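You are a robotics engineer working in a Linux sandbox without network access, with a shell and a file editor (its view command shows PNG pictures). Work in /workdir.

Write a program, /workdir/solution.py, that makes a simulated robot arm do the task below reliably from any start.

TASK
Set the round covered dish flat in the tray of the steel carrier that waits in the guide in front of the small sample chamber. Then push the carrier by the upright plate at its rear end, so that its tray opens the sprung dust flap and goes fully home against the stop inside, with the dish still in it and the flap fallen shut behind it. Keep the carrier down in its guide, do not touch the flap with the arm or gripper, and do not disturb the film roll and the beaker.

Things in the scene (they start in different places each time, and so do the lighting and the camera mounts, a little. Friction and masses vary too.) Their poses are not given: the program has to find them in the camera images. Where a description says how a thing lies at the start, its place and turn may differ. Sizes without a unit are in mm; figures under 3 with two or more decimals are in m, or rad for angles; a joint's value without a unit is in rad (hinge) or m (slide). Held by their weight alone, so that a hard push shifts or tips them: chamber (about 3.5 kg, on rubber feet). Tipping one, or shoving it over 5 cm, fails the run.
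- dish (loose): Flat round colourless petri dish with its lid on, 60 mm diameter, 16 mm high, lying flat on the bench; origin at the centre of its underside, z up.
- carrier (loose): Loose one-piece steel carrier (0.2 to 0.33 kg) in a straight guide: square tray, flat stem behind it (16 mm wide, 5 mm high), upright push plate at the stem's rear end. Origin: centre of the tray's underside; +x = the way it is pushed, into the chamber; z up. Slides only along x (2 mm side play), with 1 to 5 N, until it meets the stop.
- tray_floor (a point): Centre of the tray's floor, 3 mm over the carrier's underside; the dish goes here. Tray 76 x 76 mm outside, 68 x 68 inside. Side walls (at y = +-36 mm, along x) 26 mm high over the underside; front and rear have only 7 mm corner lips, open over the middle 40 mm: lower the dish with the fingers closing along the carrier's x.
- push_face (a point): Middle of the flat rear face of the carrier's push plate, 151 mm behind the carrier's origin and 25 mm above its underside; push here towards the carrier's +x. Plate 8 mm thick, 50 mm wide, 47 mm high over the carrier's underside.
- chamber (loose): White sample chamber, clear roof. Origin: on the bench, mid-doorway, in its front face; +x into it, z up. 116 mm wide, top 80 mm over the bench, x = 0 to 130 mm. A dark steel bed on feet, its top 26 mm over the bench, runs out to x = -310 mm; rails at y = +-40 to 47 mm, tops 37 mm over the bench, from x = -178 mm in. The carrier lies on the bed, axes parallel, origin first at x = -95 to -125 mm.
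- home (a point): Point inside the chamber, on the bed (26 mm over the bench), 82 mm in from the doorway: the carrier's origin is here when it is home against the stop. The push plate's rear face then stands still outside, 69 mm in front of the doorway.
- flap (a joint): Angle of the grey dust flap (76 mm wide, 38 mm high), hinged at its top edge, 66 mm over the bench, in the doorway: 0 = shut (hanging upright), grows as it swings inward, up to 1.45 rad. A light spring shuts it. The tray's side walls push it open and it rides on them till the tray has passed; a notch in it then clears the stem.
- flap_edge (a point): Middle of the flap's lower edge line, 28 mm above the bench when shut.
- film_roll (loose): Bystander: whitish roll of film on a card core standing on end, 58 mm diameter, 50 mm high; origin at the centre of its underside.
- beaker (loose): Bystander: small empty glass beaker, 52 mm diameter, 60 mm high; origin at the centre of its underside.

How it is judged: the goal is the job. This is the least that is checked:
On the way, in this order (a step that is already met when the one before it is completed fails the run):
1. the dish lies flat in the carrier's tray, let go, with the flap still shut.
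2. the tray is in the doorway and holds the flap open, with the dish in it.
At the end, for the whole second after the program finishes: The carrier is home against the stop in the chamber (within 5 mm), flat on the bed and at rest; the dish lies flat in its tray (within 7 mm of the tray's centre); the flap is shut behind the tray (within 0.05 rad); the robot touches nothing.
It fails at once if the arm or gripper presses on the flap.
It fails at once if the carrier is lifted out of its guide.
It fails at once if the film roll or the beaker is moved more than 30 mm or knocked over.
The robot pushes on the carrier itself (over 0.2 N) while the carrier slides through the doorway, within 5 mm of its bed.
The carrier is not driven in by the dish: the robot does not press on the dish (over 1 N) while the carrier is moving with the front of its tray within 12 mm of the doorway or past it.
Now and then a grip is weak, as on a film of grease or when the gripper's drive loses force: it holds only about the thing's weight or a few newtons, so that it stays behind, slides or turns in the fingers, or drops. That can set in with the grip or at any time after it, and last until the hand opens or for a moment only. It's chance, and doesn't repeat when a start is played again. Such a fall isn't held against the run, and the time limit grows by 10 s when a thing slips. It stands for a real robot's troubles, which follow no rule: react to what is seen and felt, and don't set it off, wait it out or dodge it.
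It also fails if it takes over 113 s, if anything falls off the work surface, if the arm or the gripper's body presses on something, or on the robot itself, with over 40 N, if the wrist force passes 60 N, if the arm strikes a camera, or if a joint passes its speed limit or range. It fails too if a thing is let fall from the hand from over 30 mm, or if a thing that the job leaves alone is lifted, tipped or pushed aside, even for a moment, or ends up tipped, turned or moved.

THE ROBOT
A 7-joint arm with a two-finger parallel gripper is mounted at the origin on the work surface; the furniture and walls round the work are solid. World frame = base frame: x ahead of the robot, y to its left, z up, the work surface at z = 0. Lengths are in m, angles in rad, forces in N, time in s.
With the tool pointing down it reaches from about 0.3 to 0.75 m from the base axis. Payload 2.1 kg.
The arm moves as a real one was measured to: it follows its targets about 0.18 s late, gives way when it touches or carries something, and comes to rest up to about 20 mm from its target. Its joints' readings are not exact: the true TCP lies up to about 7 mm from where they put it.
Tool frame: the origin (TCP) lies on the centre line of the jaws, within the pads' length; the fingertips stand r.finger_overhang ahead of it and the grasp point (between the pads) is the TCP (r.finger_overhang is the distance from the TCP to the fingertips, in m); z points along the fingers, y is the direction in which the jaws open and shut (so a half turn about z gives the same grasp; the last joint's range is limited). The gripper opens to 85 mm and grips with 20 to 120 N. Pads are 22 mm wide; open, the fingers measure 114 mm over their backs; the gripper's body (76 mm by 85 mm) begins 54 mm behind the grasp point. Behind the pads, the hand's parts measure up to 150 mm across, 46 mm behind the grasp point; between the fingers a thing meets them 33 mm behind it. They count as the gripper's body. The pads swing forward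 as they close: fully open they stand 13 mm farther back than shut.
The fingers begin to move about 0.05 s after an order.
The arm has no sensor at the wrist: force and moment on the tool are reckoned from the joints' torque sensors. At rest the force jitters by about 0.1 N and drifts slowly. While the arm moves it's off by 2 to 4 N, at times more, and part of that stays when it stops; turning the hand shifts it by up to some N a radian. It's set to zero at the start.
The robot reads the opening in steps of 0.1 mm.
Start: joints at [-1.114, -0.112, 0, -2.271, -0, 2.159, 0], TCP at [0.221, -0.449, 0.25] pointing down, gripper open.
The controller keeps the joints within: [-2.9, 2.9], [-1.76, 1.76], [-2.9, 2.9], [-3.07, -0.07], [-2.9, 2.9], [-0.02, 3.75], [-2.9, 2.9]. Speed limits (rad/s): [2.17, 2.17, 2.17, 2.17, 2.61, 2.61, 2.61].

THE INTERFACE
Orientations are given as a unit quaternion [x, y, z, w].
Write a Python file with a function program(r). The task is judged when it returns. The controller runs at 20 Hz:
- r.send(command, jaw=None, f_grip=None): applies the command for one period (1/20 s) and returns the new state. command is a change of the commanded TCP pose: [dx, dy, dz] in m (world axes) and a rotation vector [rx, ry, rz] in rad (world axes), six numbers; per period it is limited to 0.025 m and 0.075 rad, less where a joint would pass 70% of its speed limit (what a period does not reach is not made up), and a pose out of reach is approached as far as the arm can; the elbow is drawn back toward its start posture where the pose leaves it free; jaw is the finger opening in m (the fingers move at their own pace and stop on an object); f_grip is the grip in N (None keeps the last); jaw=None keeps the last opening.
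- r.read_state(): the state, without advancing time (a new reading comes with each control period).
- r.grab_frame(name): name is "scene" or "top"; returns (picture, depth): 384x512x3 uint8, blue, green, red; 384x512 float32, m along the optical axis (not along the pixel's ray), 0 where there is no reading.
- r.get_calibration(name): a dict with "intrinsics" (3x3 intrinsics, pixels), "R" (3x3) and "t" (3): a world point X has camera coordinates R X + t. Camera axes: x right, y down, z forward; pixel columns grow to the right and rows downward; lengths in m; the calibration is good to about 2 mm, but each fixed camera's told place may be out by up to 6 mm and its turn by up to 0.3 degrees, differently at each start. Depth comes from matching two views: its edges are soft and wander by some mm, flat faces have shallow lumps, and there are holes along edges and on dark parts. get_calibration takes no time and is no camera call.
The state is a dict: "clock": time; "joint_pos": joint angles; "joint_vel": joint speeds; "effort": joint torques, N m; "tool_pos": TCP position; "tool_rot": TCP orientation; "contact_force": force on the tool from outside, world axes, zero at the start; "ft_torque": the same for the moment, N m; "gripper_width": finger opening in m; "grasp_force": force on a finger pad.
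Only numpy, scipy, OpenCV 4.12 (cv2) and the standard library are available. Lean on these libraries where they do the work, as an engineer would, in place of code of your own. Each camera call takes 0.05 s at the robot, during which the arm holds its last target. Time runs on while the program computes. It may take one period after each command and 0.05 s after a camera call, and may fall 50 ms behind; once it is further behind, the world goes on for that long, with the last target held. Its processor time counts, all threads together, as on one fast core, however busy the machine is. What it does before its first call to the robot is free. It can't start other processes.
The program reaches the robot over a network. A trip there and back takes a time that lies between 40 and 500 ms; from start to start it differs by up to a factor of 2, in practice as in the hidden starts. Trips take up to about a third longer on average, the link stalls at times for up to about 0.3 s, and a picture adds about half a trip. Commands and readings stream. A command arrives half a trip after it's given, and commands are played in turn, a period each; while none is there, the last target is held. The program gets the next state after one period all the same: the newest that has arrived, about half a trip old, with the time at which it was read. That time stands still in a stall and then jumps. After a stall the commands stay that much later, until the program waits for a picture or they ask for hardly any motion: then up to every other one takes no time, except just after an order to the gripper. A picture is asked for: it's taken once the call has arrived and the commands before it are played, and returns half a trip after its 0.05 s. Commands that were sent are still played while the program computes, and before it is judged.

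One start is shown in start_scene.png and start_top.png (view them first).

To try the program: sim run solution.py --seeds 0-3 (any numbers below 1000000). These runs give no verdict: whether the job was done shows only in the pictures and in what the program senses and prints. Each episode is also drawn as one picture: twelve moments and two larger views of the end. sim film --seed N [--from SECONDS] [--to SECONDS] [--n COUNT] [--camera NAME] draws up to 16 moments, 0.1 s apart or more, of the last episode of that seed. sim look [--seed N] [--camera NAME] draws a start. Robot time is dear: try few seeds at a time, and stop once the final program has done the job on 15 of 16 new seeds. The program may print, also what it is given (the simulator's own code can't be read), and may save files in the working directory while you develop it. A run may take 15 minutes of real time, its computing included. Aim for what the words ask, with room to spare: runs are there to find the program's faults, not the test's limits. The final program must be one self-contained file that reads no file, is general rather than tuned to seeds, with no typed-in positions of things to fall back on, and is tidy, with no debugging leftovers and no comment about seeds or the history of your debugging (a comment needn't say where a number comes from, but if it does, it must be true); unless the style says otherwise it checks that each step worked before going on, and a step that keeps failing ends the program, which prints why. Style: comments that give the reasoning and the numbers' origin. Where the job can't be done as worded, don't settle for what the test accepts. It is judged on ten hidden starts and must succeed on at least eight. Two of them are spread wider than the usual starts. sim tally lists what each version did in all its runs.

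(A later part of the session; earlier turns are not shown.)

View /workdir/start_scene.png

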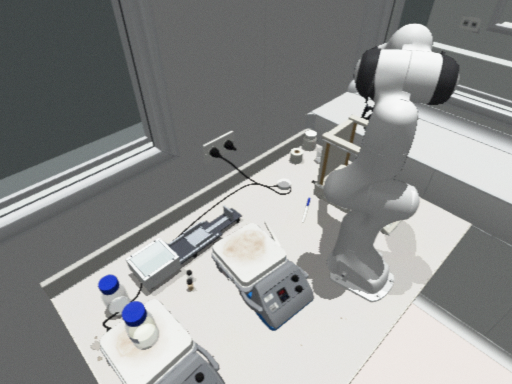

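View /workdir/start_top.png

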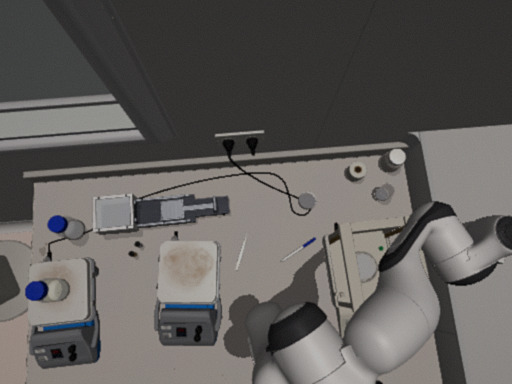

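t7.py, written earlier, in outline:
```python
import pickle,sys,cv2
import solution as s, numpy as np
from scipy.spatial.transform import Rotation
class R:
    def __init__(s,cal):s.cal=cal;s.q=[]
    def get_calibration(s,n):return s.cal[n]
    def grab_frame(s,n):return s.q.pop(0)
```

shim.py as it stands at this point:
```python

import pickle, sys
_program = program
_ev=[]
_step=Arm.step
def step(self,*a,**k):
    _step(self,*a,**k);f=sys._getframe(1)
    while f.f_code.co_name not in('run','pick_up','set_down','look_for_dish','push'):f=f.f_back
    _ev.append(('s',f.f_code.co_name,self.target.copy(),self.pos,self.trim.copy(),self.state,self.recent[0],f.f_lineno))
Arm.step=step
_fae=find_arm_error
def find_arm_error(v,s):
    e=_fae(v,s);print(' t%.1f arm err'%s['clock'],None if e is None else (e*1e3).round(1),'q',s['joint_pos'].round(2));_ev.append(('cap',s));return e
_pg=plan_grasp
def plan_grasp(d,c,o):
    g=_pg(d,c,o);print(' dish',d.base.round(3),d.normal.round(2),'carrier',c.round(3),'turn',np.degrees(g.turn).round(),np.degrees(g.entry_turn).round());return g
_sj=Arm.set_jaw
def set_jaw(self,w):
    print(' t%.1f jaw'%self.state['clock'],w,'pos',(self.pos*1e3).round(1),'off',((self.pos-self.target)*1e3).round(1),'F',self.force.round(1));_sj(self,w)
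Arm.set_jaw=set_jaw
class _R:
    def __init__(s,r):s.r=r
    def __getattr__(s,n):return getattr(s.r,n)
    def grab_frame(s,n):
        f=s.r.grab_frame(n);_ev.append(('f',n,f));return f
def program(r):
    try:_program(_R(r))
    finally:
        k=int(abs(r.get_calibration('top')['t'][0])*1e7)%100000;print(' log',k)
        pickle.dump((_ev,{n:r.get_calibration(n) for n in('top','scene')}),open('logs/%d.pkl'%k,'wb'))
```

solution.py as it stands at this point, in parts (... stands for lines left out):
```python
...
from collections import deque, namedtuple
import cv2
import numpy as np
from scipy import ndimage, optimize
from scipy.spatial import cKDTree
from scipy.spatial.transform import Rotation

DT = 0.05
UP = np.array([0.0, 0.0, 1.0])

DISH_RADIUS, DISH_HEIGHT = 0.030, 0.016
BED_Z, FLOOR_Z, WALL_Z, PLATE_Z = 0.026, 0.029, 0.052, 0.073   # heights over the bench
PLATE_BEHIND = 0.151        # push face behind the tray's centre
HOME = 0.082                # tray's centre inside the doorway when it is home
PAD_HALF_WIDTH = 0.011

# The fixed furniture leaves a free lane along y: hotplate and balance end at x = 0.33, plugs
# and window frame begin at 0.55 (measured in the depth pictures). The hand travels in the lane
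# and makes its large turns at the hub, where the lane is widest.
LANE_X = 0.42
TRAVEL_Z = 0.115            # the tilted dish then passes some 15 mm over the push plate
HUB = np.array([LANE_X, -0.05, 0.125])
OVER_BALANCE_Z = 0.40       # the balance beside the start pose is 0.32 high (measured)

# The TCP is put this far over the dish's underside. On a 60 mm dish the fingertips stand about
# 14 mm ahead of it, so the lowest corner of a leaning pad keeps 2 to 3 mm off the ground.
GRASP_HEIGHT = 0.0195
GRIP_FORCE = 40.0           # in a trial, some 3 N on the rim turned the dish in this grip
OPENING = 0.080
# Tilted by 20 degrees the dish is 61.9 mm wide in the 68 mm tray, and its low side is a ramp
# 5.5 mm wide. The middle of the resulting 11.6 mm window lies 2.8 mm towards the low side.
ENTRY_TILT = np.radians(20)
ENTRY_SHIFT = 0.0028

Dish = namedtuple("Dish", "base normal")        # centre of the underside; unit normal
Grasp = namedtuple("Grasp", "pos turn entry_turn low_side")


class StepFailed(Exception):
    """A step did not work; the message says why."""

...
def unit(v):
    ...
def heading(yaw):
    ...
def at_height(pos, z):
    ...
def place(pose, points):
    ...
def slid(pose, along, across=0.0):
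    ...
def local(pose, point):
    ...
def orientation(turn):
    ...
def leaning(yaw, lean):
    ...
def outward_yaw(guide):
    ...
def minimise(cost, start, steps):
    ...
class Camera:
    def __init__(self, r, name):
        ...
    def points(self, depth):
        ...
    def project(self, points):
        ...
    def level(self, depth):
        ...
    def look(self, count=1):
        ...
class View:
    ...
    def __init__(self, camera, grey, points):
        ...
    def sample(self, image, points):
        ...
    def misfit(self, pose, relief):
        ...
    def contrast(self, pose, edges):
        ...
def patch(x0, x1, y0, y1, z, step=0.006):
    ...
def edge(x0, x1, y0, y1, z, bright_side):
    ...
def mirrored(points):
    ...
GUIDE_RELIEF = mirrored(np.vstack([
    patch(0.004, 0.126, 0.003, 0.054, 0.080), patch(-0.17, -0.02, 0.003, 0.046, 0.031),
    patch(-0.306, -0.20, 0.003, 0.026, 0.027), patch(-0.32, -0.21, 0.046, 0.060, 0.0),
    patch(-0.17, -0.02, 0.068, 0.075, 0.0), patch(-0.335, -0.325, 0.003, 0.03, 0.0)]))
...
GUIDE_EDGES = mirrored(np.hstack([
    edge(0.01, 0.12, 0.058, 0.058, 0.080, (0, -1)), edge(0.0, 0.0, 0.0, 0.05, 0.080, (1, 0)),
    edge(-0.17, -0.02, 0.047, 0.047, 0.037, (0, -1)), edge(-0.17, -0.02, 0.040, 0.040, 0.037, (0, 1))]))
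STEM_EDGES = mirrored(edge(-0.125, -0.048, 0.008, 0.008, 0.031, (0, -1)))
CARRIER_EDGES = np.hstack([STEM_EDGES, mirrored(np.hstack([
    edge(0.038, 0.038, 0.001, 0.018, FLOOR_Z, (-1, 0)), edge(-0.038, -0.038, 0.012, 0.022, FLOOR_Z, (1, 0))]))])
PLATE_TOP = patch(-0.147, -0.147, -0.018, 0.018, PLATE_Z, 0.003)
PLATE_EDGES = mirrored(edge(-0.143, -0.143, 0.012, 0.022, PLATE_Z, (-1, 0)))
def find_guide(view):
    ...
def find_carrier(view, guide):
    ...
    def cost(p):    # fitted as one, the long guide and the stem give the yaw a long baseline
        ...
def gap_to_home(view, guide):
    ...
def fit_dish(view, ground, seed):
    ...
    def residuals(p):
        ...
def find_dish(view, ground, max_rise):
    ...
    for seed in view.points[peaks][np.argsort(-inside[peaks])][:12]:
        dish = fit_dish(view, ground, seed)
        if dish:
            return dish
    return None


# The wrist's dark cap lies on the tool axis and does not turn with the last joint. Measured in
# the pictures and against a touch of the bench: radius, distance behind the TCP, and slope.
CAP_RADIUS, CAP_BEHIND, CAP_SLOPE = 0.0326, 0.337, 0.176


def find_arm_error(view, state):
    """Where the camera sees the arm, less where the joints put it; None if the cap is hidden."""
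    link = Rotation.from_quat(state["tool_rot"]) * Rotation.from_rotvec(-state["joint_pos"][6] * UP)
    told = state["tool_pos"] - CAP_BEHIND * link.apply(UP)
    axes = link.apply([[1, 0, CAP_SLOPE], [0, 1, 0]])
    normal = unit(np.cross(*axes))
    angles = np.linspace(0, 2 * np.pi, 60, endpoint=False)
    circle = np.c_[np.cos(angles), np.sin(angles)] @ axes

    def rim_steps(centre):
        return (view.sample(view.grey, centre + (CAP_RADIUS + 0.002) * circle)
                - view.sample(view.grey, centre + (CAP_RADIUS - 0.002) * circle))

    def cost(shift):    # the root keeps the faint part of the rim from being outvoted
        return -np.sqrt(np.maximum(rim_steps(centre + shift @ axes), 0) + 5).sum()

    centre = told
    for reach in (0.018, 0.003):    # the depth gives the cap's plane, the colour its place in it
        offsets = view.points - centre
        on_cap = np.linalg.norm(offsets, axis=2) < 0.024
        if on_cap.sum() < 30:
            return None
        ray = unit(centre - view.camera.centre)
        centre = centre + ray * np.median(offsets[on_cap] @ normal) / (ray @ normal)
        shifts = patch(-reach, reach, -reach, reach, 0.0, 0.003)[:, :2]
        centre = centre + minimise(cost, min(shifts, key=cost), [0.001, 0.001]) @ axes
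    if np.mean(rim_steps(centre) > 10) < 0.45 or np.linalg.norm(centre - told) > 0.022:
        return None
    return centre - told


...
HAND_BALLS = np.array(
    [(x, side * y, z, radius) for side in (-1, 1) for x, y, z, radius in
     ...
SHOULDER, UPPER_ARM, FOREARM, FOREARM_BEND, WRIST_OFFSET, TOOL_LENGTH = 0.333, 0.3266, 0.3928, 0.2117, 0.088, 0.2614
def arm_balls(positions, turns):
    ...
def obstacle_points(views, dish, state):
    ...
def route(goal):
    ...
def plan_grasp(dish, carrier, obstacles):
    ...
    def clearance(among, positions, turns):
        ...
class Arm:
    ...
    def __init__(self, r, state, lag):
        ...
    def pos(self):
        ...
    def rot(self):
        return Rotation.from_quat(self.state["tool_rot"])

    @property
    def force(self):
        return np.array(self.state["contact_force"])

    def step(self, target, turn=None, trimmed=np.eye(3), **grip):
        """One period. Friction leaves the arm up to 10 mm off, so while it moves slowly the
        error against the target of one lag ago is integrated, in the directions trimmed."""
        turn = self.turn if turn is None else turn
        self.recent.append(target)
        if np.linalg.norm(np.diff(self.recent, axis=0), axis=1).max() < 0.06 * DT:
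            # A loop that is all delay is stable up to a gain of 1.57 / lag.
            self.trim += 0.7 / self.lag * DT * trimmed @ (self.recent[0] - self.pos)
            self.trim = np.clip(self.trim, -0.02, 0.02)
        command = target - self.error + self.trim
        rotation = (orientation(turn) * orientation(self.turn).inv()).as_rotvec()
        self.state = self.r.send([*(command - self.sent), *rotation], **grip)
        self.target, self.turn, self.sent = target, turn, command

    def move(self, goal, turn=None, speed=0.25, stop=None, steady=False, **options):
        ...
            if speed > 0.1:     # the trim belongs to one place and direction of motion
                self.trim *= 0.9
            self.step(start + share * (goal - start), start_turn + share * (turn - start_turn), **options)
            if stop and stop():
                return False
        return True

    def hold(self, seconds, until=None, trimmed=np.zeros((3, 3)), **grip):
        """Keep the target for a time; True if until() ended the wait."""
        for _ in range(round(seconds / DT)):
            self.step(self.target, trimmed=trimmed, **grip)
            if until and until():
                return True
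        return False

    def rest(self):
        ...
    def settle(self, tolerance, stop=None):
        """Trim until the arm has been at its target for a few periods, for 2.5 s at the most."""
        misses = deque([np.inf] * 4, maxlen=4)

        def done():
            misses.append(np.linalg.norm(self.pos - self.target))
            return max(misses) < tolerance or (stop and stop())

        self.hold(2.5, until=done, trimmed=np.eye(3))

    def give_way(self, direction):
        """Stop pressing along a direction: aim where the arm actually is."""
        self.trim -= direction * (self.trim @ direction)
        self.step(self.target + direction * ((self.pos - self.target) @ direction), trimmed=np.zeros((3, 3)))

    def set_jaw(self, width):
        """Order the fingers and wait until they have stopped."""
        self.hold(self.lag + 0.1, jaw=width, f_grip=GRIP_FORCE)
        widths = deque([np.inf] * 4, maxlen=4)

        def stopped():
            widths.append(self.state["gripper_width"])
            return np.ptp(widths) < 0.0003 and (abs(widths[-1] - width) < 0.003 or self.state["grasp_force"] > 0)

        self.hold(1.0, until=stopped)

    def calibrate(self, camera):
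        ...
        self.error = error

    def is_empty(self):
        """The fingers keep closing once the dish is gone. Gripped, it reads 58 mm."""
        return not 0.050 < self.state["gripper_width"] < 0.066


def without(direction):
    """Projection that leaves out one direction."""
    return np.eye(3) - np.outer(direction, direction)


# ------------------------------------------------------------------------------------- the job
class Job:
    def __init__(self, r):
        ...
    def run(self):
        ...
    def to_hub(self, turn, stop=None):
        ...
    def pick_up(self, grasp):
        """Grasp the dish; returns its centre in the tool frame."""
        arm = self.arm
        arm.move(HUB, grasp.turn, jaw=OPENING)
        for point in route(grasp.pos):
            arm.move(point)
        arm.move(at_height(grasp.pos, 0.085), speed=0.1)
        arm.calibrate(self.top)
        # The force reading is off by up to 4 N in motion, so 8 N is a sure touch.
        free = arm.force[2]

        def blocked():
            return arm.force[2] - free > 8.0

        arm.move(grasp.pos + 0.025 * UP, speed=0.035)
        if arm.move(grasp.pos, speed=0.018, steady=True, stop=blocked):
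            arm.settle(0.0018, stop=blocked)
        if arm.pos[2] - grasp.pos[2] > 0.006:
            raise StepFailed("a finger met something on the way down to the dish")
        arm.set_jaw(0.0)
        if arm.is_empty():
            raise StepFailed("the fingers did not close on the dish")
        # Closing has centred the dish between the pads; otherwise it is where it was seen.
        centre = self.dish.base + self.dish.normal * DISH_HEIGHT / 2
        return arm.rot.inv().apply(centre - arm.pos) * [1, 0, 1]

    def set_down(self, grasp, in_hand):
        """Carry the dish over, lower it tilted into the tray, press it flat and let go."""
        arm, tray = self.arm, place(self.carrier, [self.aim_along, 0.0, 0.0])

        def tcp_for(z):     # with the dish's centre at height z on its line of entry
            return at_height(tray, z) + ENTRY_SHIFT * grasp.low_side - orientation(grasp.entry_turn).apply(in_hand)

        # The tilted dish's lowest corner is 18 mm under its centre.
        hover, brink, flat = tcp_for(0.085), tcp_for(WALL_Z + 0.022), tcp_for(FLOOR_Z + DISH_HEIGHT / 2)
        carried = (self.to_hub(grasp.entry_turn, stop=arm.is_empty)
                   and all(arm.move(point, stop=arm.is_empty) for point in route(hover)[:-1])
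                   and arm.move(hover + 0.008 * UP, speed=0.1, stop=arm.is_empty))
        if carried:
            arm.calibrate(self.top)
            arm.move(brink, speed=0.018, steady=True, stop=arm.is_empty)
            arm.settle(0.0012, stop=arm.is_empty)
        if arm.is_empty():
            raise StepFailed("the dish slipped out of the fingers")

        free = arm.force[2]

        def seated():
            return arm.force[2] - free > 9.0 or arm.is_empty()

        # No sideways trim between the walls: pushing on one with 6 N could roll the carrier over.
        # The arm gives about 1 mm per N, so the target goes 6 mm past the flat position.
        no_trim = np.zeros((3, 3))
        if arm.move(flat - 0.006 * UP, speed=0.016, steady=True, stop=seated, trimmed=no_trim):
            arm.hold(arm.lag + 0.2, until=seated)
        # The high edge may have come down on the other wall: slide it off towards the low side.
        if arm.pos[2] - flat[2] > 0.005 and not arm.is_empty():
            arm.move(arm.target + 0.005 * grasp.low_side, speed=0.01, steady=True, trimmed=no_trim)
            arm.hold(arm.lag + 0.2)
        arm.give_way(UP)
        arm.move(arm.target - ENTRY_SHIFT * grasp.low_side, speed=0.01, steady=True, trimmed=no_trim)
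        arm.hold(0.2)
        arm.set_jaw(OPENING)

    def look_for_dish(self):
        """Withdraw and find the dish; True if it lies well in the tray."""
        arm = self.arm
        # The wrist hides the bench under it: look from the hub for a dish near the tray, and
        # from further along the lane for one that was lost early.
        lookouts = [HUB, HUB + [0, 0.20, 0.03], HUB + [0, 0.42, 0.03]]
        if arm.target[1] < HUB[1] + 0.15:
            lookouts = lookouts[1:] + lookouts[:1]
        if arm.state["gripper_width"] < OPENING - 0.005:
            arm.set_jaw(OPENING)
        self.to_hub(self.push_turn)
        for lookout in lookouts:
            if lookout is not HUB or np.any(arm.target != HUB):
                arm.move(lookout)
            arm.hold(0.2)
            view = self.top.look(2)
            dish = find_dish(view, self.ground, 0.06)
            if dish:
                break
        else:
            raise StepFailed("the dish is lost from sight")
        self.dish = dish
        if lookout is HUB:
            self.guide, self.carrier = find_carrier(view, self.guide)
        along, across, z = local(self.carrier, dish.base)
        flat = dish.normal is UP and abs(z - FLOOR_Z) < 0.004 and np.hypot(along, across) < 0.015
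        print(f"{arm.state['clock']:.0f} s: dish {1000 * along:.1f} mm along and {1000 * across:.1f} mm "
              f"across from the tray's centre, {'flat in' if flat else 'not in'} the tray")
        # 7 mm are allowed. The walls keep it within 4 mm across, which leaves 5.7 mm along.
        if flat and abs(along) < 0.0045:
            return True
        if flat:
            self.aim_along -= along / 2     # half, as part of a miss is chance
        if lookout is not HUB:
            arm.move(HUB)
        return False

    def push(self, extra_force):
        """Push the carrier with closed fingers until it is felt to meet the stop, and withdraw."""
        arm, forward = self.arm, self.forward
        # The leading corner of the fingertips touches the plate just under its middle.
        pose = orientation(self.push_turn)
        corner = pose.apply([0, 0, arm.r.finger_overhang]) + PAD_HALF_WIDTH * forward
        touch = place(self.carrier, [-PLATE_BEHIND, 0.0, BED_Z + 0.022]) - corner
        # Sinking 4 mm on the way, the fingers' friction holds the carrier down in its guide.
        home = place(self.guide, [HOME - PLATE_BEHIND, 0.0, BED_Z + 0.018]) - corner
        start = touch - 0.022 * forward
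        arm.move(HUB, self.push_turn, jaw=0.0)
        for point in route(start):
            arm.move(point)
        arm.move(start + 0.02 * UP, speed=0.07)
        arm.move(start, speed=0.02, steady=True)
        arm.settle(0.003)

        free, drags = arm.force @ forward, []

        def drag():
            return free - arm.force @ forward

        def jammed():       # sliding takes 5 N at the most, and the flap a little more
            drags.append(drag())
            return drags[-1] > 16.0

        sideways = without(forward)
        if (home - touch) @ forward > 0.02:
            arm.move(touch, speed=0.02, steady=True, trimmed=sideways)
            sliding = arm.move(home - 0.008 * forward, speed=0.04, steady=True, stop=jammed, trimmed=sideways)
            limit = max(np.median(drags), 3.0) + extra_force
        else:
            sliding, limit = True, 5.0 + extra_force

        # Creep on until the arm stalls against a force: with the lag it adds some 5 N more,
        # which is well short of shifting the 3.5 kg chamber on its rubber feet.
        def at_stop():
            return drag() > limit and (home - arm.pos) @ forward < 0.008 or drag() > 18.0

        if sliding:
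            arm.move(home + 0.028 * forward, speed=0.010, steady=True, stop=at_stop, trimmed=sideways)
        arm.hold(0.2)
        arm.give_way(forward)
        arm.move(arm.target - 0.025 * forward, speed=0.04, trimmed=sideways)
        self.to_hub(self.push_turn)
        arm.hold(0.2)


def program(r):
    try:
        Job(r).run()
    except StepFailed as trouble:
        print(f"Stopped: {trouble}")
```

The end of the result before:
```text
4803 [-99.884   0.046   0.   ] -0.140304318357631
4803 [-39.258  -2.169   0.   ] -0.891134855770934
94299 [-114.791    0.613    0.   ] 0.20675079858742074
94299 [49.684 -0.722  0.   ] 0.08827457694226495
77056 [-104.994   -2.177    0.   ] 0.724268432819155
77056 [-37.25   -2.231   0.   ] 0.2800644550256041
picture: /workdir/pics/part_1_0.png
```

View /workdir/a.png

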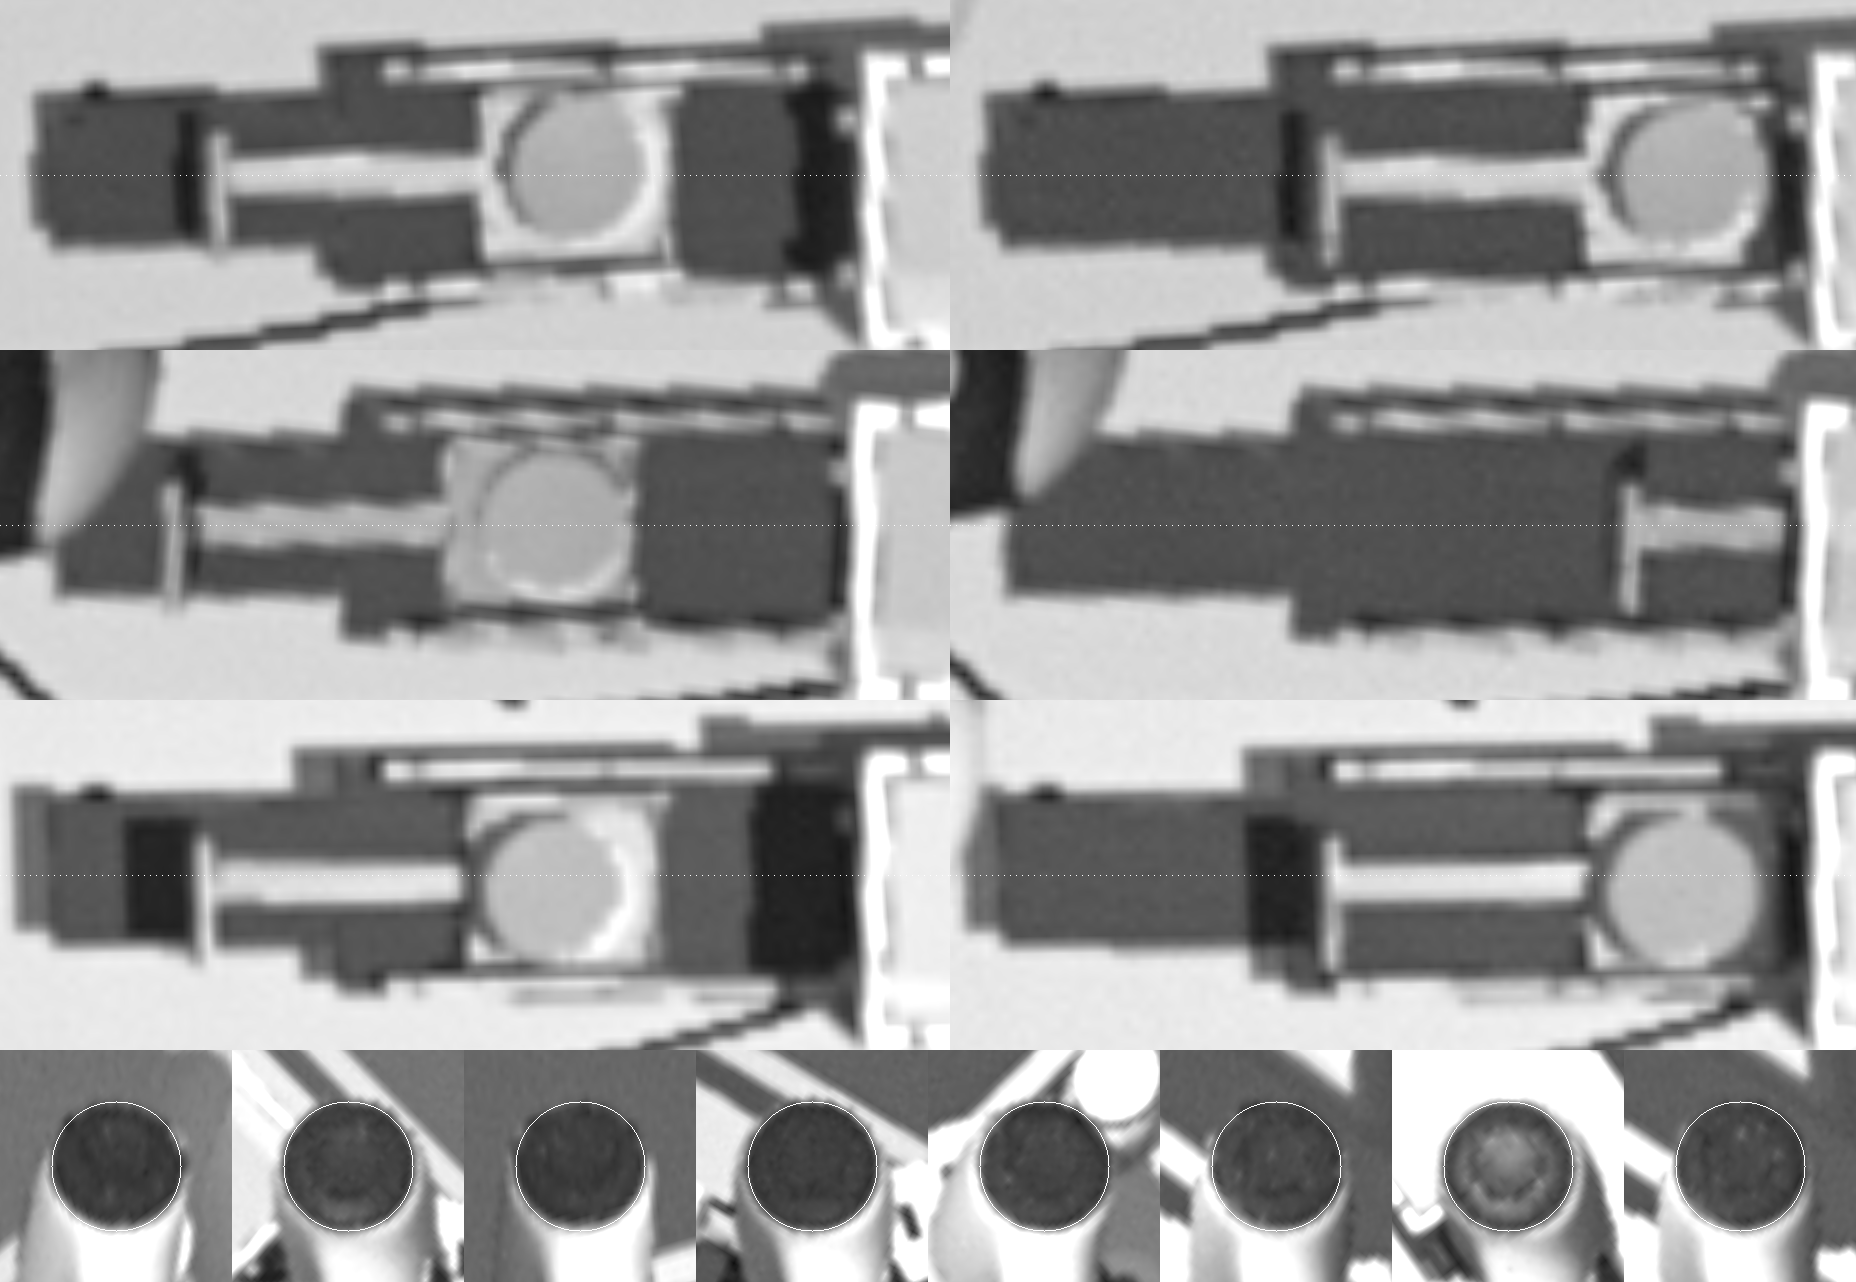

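```bash
cd /workdir; cat solution.py > ex2.py; cat >> ex2.py <<'E'
def program(r):
    j=Job(r);arm=j.arm
    arm.move(at_height(arm.target, OVER_BALANCE_Z), jaw=OPENING)
    arm.move(at_height(HUB, OVER_BALANCE_Z), 0*UP, speed=0.28)
    for t in [(0,0),(10,0),(20,0),(25,0),(15,15),(0,20),(-10,10),(-12,0),(-8,-8),(0,-12),(15,-15),(0,0)]:
        arm.move(HUB+[0,0,.01],np.radians([*t,0]));arm.calibrate(j.top)
E
cat shim.py | sed 's/while f.f_code.co_name not in(/while f.f_code.co_name not in("program",/' >> ex2.py; sim run ex2.py --seeds 1
```

```text
seed 1: ran (28.94 s, 0.3 s of it while the program computed)
  peaks (forces smoothed over 0.04 s; joint_speed as a share of its limit): {'wrist_N': 2.63, 'joint_speed': 0.44}
  printed:
     t7.0 arm err [-3.7  1.6 -0.1] q [-0.29 -0.13  0.17 -2.64  0.06  2.49 -0.18]
     t9.5 arm err [-4.7  2.   0.6] q [-0.21 -0.03  0.09 -2.49  0.    2.3  -0.13]
     t11.2 arm err [-6.5  2.4  2.1] q [-0.17  0.1   0.06 -2.32 -0.03  2.08 -0.11]
     t12.8 arm err [-6.9  2.1  2.5] q [-0.15  0.16  0.04 -2.23 -0.03  1.97 -0.1 ]
     t14.5 arm err [-5.5  1.3  2.7] q [-0.04  0.08  0.04 -2.35 -0.29  2.13  0.18]
     t16.1 arm err [-2.5  0.3  1. ] q [-0.04 -0.07  0.04 -2.59 -0.52  2.42  0.41]
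     t17.7 arm err [-1.6  0.6 -0. ] q [-0.06 -0.17 -0.03 -2.75 -0.43  2.72  0.3 ]
     t19.3 arm err [-1.7  1.8 -0.2] q [ 0.02 -0.19 -0.16 -2.79 -0.04  2.78 -0.09]
     t20.8 arm err [-2.6  1.3 -0.6] q [ 0.06 -0.19 -0.24 -2.74  0.23  2.67 -0.35]
     t23.3 arm err [-4.3  2.7 -0.8] q [-0.04 -0.11 -0.16 -2.61  0.27  2.45 -0.4 ]
     t25.8 arm err [-5.8  3.9  1.7] q [-0.14  0.08 -0.08 -2.35  0.25  2.11 -0.4 ]
     t27.4 arm err [-3.6  2.2  0.3] q [-0.13 -0.09 -0.   -2.6   0.03  2.48 -0.16]
     log 94299
seed 1 drawn, picture: /workdir/pics/film_27_1.png
1 run
```

```bash
cd /workdir; python3 - <<'E'
import re
s=open('solution.py').read()
s=s.replace('''# The wrist's dark cap lies on the tool axis and does not turn with the last joint. Measured in
# the pictures and against a touch of the bench: radius, distance behind the TCP, and slope.
CAP_RADIUS, CAP_BEHIND, CAP_SLOPE = 0.0326, 0.337, 0.176
''','''# The wrist's dark cap is a shallow dome on the tool axis that does not turn with the last joint.
# Measured in the pictures, over a sweep of leans and against a touch of the bench: its radius,
# its slope, the place of its crown behind and beside the TCP, and how far the rim lies below it.
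CAP_RADIUS, CAP_SLOPE, CAP_BEHIND, CAP_BESIDE, CAP_DOME = 0.0326, 0.176, 0.337, 0.0, 0.0
''')
s=s.replace('''state["tool_pos"] - CAP_BEHIND * link.apply(UP)
''','''state["tool_pos"] + link.apply([CAP_BESIDE, 0.0, -CAP_BEHIND])
''')
s=s.replace('''        return (view.sample(view.grey, centre + (CAP_RADIUS + 0.002) * circle)
                - view.sample(view.grey, centre + (CAP_RADIUS - 0.002) * circle))''','''        rim = centre + CAP_DOME * normal
        return (view.sample(view.grey, rim + (CAP_RADIUS + 0.002) * circle)
                - view.sample(view.grey, rim + (CAP_RADIUS - 0.002) * circle))''')
open('solution.py','w').write(s)
E
cat > t8.py <<'E'
from t7 import *
V=[x for x in load('94299') if x[1]];W=[x for x in load('77056') if x[1]][1:4]
np.set_printoptions(precision=1)
for rad in (.0326,.0335):
 for dome in (.002,.004,.006,.008):
  for b in (0,-.002,-.004):
    s.CAP_RADIUS=rad;s.CAP_DOME=dome;s.CAP_BESIDE=b
    E=np.array([s.find_arm_error(*x) for x in V])*1e3;F=np.array([s.find_arm_error(*x) for x in W])*1e3
    print(rad,dome,b,E.mean(0),E.std(0),'out20-0',E[2:4].mean(0)-E[[0,-1]].mean(0),F[1]-F[[0,2]].mean(0))
E
python3 t8.py
```

```text
0.0326 0.002 0 [-2.9  1.6  0.2] [1.1 0.5 0.8] out20-0 [-1.7  0.3  1.2] [1.8 1.  0.8]
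0.0326 0.002 -0.002 [-1.   1.4 -0.1] [1.2 0.6 0.5] out20-0 [-1.8  0.5  0.5] [1.2 1.6 1.3]
0.0326 0.002 -0.004 [ 0.9  1.2 -0.3] [1.2 0.9 0.5] out20-0 [-2.   0.6 -0.2] [0.7 2.2 1.7]
0.0326 0.004 0 [-1.6  1.3 -0.5] [0.6 0.5 0.5] out20-0 [-0.4  0.2 -0.2] [0.7 1.1 1.4]
0.0326 0.004 -0.002 [ 0.3  1.1 -0.8] [0.6 0.9 0.6] out20-0 [-0.4  0.4 -0.9] [0.2 1.7 1.8]
0.0326 0.004 -0.004 [ 2.2  0.9 -1. ] [0.6 1.4 0.9] out20-0 [-0.6  0.5 -1.6] [-0.3  2.3  2.3]
0.0326 0.006 0 [-0.3  1.  -1.2] [0.6 1.  0.8] out20-0 [ 1.   0.2 -1.5] [-0.5  1.2  1.9]
0.0326 0.006 -0.002 [ 1.5  0.8 -1.4] [0.6 1.4 1.1] out20-0 [ 0.9  0.3 -2.3] [-1.   1.7  2.3]
0.0326 0.006 -0.004 [ 3.4  0.6 -1.7] [0.6 1.9 1.4] out20-0 [ 0.8  0.4 -3. ] [-1.5  2.3  2.7]
0.0326 0.008 0 [ 1.   0.7 -1.9] [1.2 1.5 1.3] out20-0 [ 2.3  0.1 -2.8] [-1.7  1.2  2.4]
0.0326 0.008 -0.002 [ 2.8  0.5 -2.2] [1.1 2.  1.6] out20-0 [ 2.2  0.3 -3.5] [-2.2  1.8  2.8]
0.0326 0.008 -0.004 [ 4.7  0.3 -2.4] [1.1 2.4 2. ] out20-0 [ 2.   0.4 -4.2] [-2.7  2.4  3.3]
0.0335 0.002 0 [-2.6  1.5  0. ] [1.  0.4 0.7] out20-0 [-1.3  0.3  0.9] [1.4 1.1 0.9]
0.0335 0.002 -0.002 [-0.7  1.4 -0.2] [1.  0.6 0.5] out20-0 [-1.5  0.4  0.2] [0.9 1.6 1.4]
0.0335 0.002 -0.004 [ 1.2  1.2 -0.5] [1.1 1.  0.6] out20-0 [-1.6  0.6 -0.5] [0.4 2.2 1.8]
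0.0335 0.004 0 [-1.3  1.2 -0.7] [0.5 0.6 0.5] out20-0 [-0.   0.1 -0.5] [0.3 1.1 1.5]
0.0335 0.004 -0.002 [ 0.5  1.1 -0.9] [0.6 1.  0.7] out20-0 [-0.2  0.3 -1.2] [-0.2  1.7  1.9]
0.0335 0.004 -0.004 [ 2.4  0.9 -1.1] [0.6 1.5 1. ] out20-0 [-0.3  0.4 -1.8] [-0.7  2.2  2.4]
0.0335 0.006 0 [-0.1  1.  -1.3] [0.7 1.1 0.9] out20-0 [ 1.3 -0.  -1.8] [-0.7  1.3  1.9]
0.0335 0.006 -0.002 [ 1.8  0.8 -1.6] [0.7 1.6 1.2] out20-0 [ 1.2  0.1 -2.6] [-1.2  1.8  2.3]
0.0335 0.006 -0.004 [ 3.7  0.6 -1.8] [0.7 2.  1.5] out20-0 [ 1.1  0.3 -3.3] [-1.7  2.4  2.8]
0.0335 0.008 0 [ 1.2  0.7 -2. ] [1.3 1.6 1.4] out20-0 [ 2.6 -0.1 -3.1] [-1.8  1.3  2.4]
0.0335 0.008 -0.002 [ 3.1  0.5 -2.3] [1.2 2.1 1.7] out20-0 [ 2.5  0.  -3.8] [-2.3  1.9  2.9]
0.0335 0.008 -0.004 [ 5.   0.3 -2.5] [1.2 2.5 2.1] out20-0 [ 2.4  0.2 -4.5] [-2.8  2.5  3.3]
```

```bash
cd /workdir; python3 - <<'E'
s=open('solution.py').read()
def rep(a,b):
    global s
    assert s.count(a)==1,a
    s=s.replace(a,b)
def between(a,b,new):
    global s
    i=s.index(a);j=s.index(b,i);s=s[:i]+new+s[j:]
rep('''its slope, the place of its crown behind and beside the TCP, and how far the rim lies below it.
CAP_RADIUS, CAP_SLOPE, CAP_BEHIND, CAP_BESIDE, CAP_DOME = 0.0326, 0.176, 0.337, 0.0, 0.0''','''its slope, its crown's distance behind the TCP, and how far the rim lies below the crown.
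CAP_RADIUS, CAP_SLOPE, CAP_BEHIND, CAP_DOME = 0.033, 0.176, 0.337, 0.004''')
rep('+ link.apply([CAP_BESIDE, 0.0, -CAP_BEHIND])','- CAP_BEHIND * link.apply(UP)')
between('GRASP_HEIGHT = ','Dish = namedtuple','''GRASP_HEIGHT = 0.020
FIRM_GRIP, LIGHT_GRIP = 40.0, 20.0      # to carry the dish; to let it turn between the pads
OPENING = 0.080
# Tilted by 20 degrees the dish is 61.9 mm wide in the 68 mm tray, and its low side is a ramp
# 5.5 mm wide that forgives a miss on that side. So the aim is a little towards the low side.
ENTRY_TILT = np.radians(20)
ENTRY_SHIFT = 0.0015

''')
rep('''        command = target - self.error + self.trim
''','''        shift = target - self.error + self.trim - self.sent
        shift *= 0.023 / max(np.linalg.norm(shift), 0.023)     # the controller drops what is over 25 mm
''')
rep('[*(command - self.sent), *rotation]','[*shift, *rotation]')
rep('target, turn, command','target, turn, self.sent + shift')
between('    def give_way','    def set_jaw','''    def give_way(self, directions):
        """Stop pressing in the given directions: aim where the arm actually is."""
        here, trim = self.target + directions @ (self.pos - self.target), directions @ self.trim
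        self.trim, self.target = self.trim - trim, self.target + trim
        self.move(here, speed=0.06, steady=True, trimmed=NONE)

''')
rep('f_grip=GRIP_FORCE','f_grip=FIRM_GRIP')
rep('UP = np.array([0.0, 0.0, 1.0])\n','UP = np.array([0.0, 0.0, 1.0])\nALL, NONE = np.eye(3), np.zeros((3, 3))     # sets of directions are given as projections\n')
s=s.replace('trimmed=np.eye(3)','trimmed=ALL').replace('trimmed=np.zeros((3, 3))','trimmed=NONE')
between('def without','\n\n# ----','''def only(direction):
    return np.outer(direction, direction)
''')
between('        # The tilted dish\'s lowest','        carried = ','''        # The tilted dish's lowest corner is 18 mm under its centre.
        hover, brink, landing = (tcp_for(z + 0.018) for z in (WALL_Z + 0.023, WALL_Z + 0.003, FLOOR_Z))
''')
rep('arm.move(hover + 0.008 * UP, speed=0.1','arm.move(hover, speed=0.1')
between('        free = arm.force[2]\n\n        def seated','    def look_for_dish','''        free = arm.force[2]

        def pressing():
            return arm.force[2] - free > 12.0 or arm.is_empty()

        # No trim across the tray: pushing on a wall with about 6 N could roll the carrier over.
        arm.move(landing, speed=0.016, steady=True, stop=pressing, trimmed=only(self.forward), f_grip=LIGHT_GRIP)
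        # Rolling flat about its low edge takes the grip 10 mm down and 5.6 mm across. Straight
        # down, friction at that edge would lock it. The arm gives about 1 mm per N, hence the
        # further 8 mm down.
        if arm.move(landing - 0.018 * UP - 0.007 * grasp.low_side, speed=0.016, steady=True, stop=pressing, trimmed=NONE):
            arm.hold(arm.lag, until=pressing)
        arm.hold(0.2)
        arm.give_way(ALL)
        arm.set_jaw(OPENING)

''')
between('    def push(self','\n\ndef program','''    def push(self, extra_force):
        """Push the carrier with closed fingers until it is felt to meet the stop, and withdraw."""
        arm, forward = self.arm, self.forward
        sideways = ALL - only(forward)
        slide = local(self.guide, at_height(self.carrier, 0.0))[0]
        corner = orientation(self.push_turn).apply([0, 0, arm.r.finger_overhang]) + PAD_HALF_WIDTH * forward

        def tcp_for(x):
            """With the tray's centre at x and the fingertips' leading edge on the plate, a little
            under its middle. They sink on the way, so that friction holds the carrier down."""
            return place(self.guide, [x - PLATE_BEHIND, 0.0, BED_Z + 0.017 + 0.02 * (HOME - x)]) - corner

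        def tray_x():
            return (arm.pos - tcp_for(0.0)) @ forward

        start = tcp_for(slide - 0.030)
        arm.move(HUB, self.push_turn, jaw=0.0)
        for point in route(start):
            arm.move(point)
        free = arm.force

        def blocked():
            return arm.force[2] - free[2] > 8.0

        def drag():
            return (free - arm.force) @ forward

        def jammed():       # sliding takes 5 N at the most, and the flap a little more
            return drag() > 15.0

        if arm.move(start, speed=0.035, stop=blocked):
            # A slow run-up lets the trim settle: sideways drift on the plate would steer the tray.
            arm.move(tcp_for(slide), speed=0.014, steady=True)
            if slide < AT_DOOR + 0.010:
                arm.move(tcp_for(max(slide, AT_DOOR - 0.008)), speed=0.03, steady=True, stop=jammed)
                arm.move(tcp_for(AT_DOOR + 0.013), speed=0.02, steady=True, stop=jammed, trimmed=sideways)
                if not arm.hold(arm.lag + 0.3, until=lambda: tray_x() > AT_DOOR + 0.006):
                    self.ease_past_jamb(lambda: tray_x() > AT_DOOR + 0.005, arm.force - free)
            drags = deque([0.0], maxlen=20)

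            def stuck():
                drags.append(drag())
                return jammed()

            def at_stop():
                return drag() > max(np.median(drags), 3.0) + extra_force and tray_x() > HOME - 0.008 or drag() > 18.0

            # Creep the last part, until the arm stalls. With the lag it adds some 5 N more, which
            # is well short of shifting the 3.5 kg chamber on its rubber feet.
            if tray_x() > AT_DOOR + 0.004 and arm.move(tcp_for(max(slide, HOME - 0.006)), speed=0.04,
                                                       steady=True, stop=stuck, trimmed=sideways):
                arm.move(tcp_for(HOME + 0.026), speed=0.010, steady=True, stop=at_stop, trimmed=sideways)
            arm.hold(0.2)
            arm.give_way(only(forward))
            arm.move(arm.target - 0.025 * forward, speed=0.04, trimmed=NONE)
        self.to_hub(self.push_turn)
        arm.hold(0.2)

    def ease_past_jamb(self, passed, load):
        """A tray that runs along a rail catches the doorway's jamb with its front corner.

        Dragging the plate towards that rail swings the corner clear. The caught tray tries to
        swing the plate the other way, so the sideways load tells which side to try first.
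        """
        arm, middle = self.arm, self.arm.target
        print(f"{arm.state['clock']:.0f} s: the tray has caught at the doorway; easing it past")
        side = heading(self.guide[2] + np.pi / 2)
        side *= -1.0 if load @ side > 0 else 1.0
        for sway in (0.014, -0.014, 0.020, -0.020):
            if not arm.move(middle + sway * side, speed=0.014, steady=True, stop=passed, trimmed=NONE):
                break
        arm.move(middle, speed=0.05, steady=True, trimmed=NONE)
''')
rep("PAD_HALF_WIDTH = 0.011","AT_DOOR = -0.038            # tray's centre when its front reaches the doorway\nPAD_HALF_WIDTH = 0.011")
open('solution.py','w').write(s)
s=open('shim.py').read()
rep("'look_for_dish','push')","'look_for_dish','push','ease_past_jamb')")
s+='''
_gw=Arm.give_way
def give_way(self,d):
    print(' t%.1f give way'%self.state['clock'],(self.pos*1e3).round(1),'off',((self.pos-self.target)*1e3).round(1),'F',self.force.round(1));_gw(self,d)
Arm.give_way=give_way
'''
open('shim.py','w').write(s)
E
cat solution.py shim.py > dev.py; sim run dev.py --seeds 0,2,3
```

```text
seed 0: ran (54.56 s, 0.62 s of it while the program computed)
  peaks (forces smoothed over 0.04 s; joint_speed as a share of its limit): {'wrist_N': 10.26, 'joint_speed': 0.43}
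  printed:
     dish [ 0.409 -0.29   0.   ] [0. 0. 1.] carrier [0.478 0.331 1.519] turn [ 14.  -5. -20.] [-5.  0. -3.]
     t8.5 arm err [ 3.6 -2.6  0.3] q [-0.59  0.31 -0.   -2.16 -0.06  2.2  -0.18]
     t11.7 jaw 0.0 pos [ 408.9 -290.    19.4] off [ 0.2 -0.5 -0.6] F [-2.4  0.1  0.7]
     t19.3 arm err [ 7.7 -0.8  1.3] q [ 0.47  0.3   0.15 -2.21 -0.19  2.56  0.82]
     t25.2 give way [480.2 332.6  56.1] off [-1.   1.6 15.6] F [-8.  -2.8  8.2]
     t25.6 jaw 0.08 pos [480.2 332.6  56.1] off [ 0. -0.  0.] F [-7.8 -2.6  8.3]
    31 s: dish 0.1 mm along and -4.2 mm across from the tray's centre, flat in the tray
    41 s: the tray has caught at the doorway; easing it past
     t48.4 give way [478.  352.2  62.1] off [  1.1 -17.7   1. ] F [ 0.5 -8.5  3.5]
    53 s: the carrier is home (gap seen: -0.0 mm)
     log 4803
seed 2: ran (109.57 s, 0.88 s of it while the program computed)
  peaks (forces smoothed over 0.04 s; joint_speed as a share of its limit): {'wrist_N': 11.28, 'joint_speed': 0.58}
  printed:
     dish [ 0.495 -0.253  0.   ] [0. 0. 1.] carrier [0.435 0.319 1.532] turn [-9. -4. 23.] [10. -0. -2.]
     t9.0 arm err [ 2.3 -3.4 -0.5] q [-0.5   0.26  0.01 -2.31  0.29  2.65 -1.13]
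     t12.0 jaw 0.0 pos [ 495.8 -252.9   18.9] off [ 0.6  0.4 -1.1] F [ 1.3 -0.5  0.9]
     t19.0 arm err [ 4.6 -1.3 -1.4] q [ 0.37  0.32  0.23 -2.13  0.03  2.31  0.61]
     t24.9 give way [441.6 320.6  54.4] off [ 8.1  2.  15.2] F [-0.2 -3.3 10.5]
     t25.1 jaw 0.08 pos [441.6 320.6  54.4] off [-0.  0. -0.] F [-0.  -3.3 10.4]
    31 s: dish 6.3 mm along and 1.0 mm across from the tray's centre, flat in the tray
     dish [0.434 0.325 0.028] [0. 0. 1.] carrier [0.435 0.319 1.532] turn [10. -0. -2.] [-10.   0.  -2.]
     t38.0 arm err [ 4.4 -1.2 -1.4] q [ 0.49  0.33  0.12 -2.14  0.08  2.32  0.58]
     t40.5 jaw 0.0 pos [434.7 325.9  47.6] off [ 0.9  0.9 -0.8] F [ 1.1  0.  -0.7]
     t48.0 arm err [ 4.9 -0.5  0.6] q [ 0.53  0.15  0.12 -2.43 -0.3   2.7   0.93]
     t53.4 give way [437.1 317.4  56.2] off [-0.5  2.  15.6] F [-4.8 -1.7  9.6]
     t53.8 jaw 0.08 pos [437.1 317.4  56.1] off [ 0. -0. -0.] F [-4.7 -1.4  9.3]
    59 s: dish -6.3 mm along and -5.1 mm across from the tray's centre, flat in the tray
     dish [0.44  0.312 0.029] [0. 0. 1.] carrier [0.435 0.319 1.534] turn [10. -0. -2.] [-10.   0.  -2.]
     t65.8 arm err [ 4.8 -1.2 -1.6] q [ 0.47  0.33  0.12 -2.16  0.07  2.32  0.55]
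     t68.3 jaw 0.0 pos [440.7 313.4  48. ] off [ 1.  1. -1.] F [ 0.3 -0.6  0.2]
     t75.7 arm err [ 4.8 -0.7  1. ] q [ 0.53  0.16  0.12 -2.42 -0.3   2.7   0.93]
     t81.1 give way [436.2 320.2  55.7] off [-1.8  1.5 15.4] F [-3.7 -1.6 10. ]
     t81.4 jaw 0.08 pos [436.2 320.2  55.7] off [ 0.  0. -0.] F [-3.5 -1.8  9.3]
    87 s: dish -3.0 mm along and -5.5 mm across from the tray's centre, flat in the tray
    96 s: the tray has caught at the doorway; easing it past
     t103.5 give way [434.  346.9  62.2] off [  1.1 -15.1   1.1] F [ -0.7 -10.3   3.1]
    108 s: the carrier is home (gap seen: -0.5 mm)
     log 77056
seed 3: ran (53.57 s, 0.47 s of it while the program computed)
  peaks (forces smoothed over 0.04 s; joint_speed as a share of its limit): {'wrist_N': 10.23, 'joint_speed': 0.48}
  printed:
     dish [ 0.417 -0.16   0.   ] [0. 0. 1.] carrier [0.487 0.24  1.605] turn [20.  2.  6.] [0. 0. 2.]
     t8.1 arm err [ 3.  -0.8 -3. ] q [-0.36  0.23  0.05 -2.29 -0.17  2.18 -0.28]
     t11.1 jaw 0.0 pos [ 417.2 -160.3   19.9] off [-0.  -0.4 -0.1] F [-0.2 -0.6 -1.8]
     t17.5 arm err [ 2.4 -0.9 -0.6] q [ 0.33  0.21  0.13 -2.29 -0.05  2.51  0.44]
     t23.0 give way [490.3 241.4  55.8] off [ 0.2  1.4 14.9] F [-3.7 -1.6  8.7]
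     t23.3 jaw 0.08 pos [490.3 241.4  55.8] off [ 0. -0. -0.] F [-3.3 -1.4  8.3]
    28 s: dish 2.4 mm along and -4.2 mm across from the tray's centre, flat in the tray
    38 s: the tray has caught at the doorway; easing it past
     t47.9 give way [484.9 280.2  60.3] off [  2.8 -23.7  -0.7] F [  1.9 -11.8  -1.4]
    52 s: the carrier is home (gap seen: 2.0 mm)
     log 18579
seed 0 drawn, picture: /workdir/pics/film_30_0.png
seed 2 drawn, picture: /workdir/pics/film_30_2.png
seed 3 drawn, picture: /workdir/pics/film_30_3.png
3 run
```

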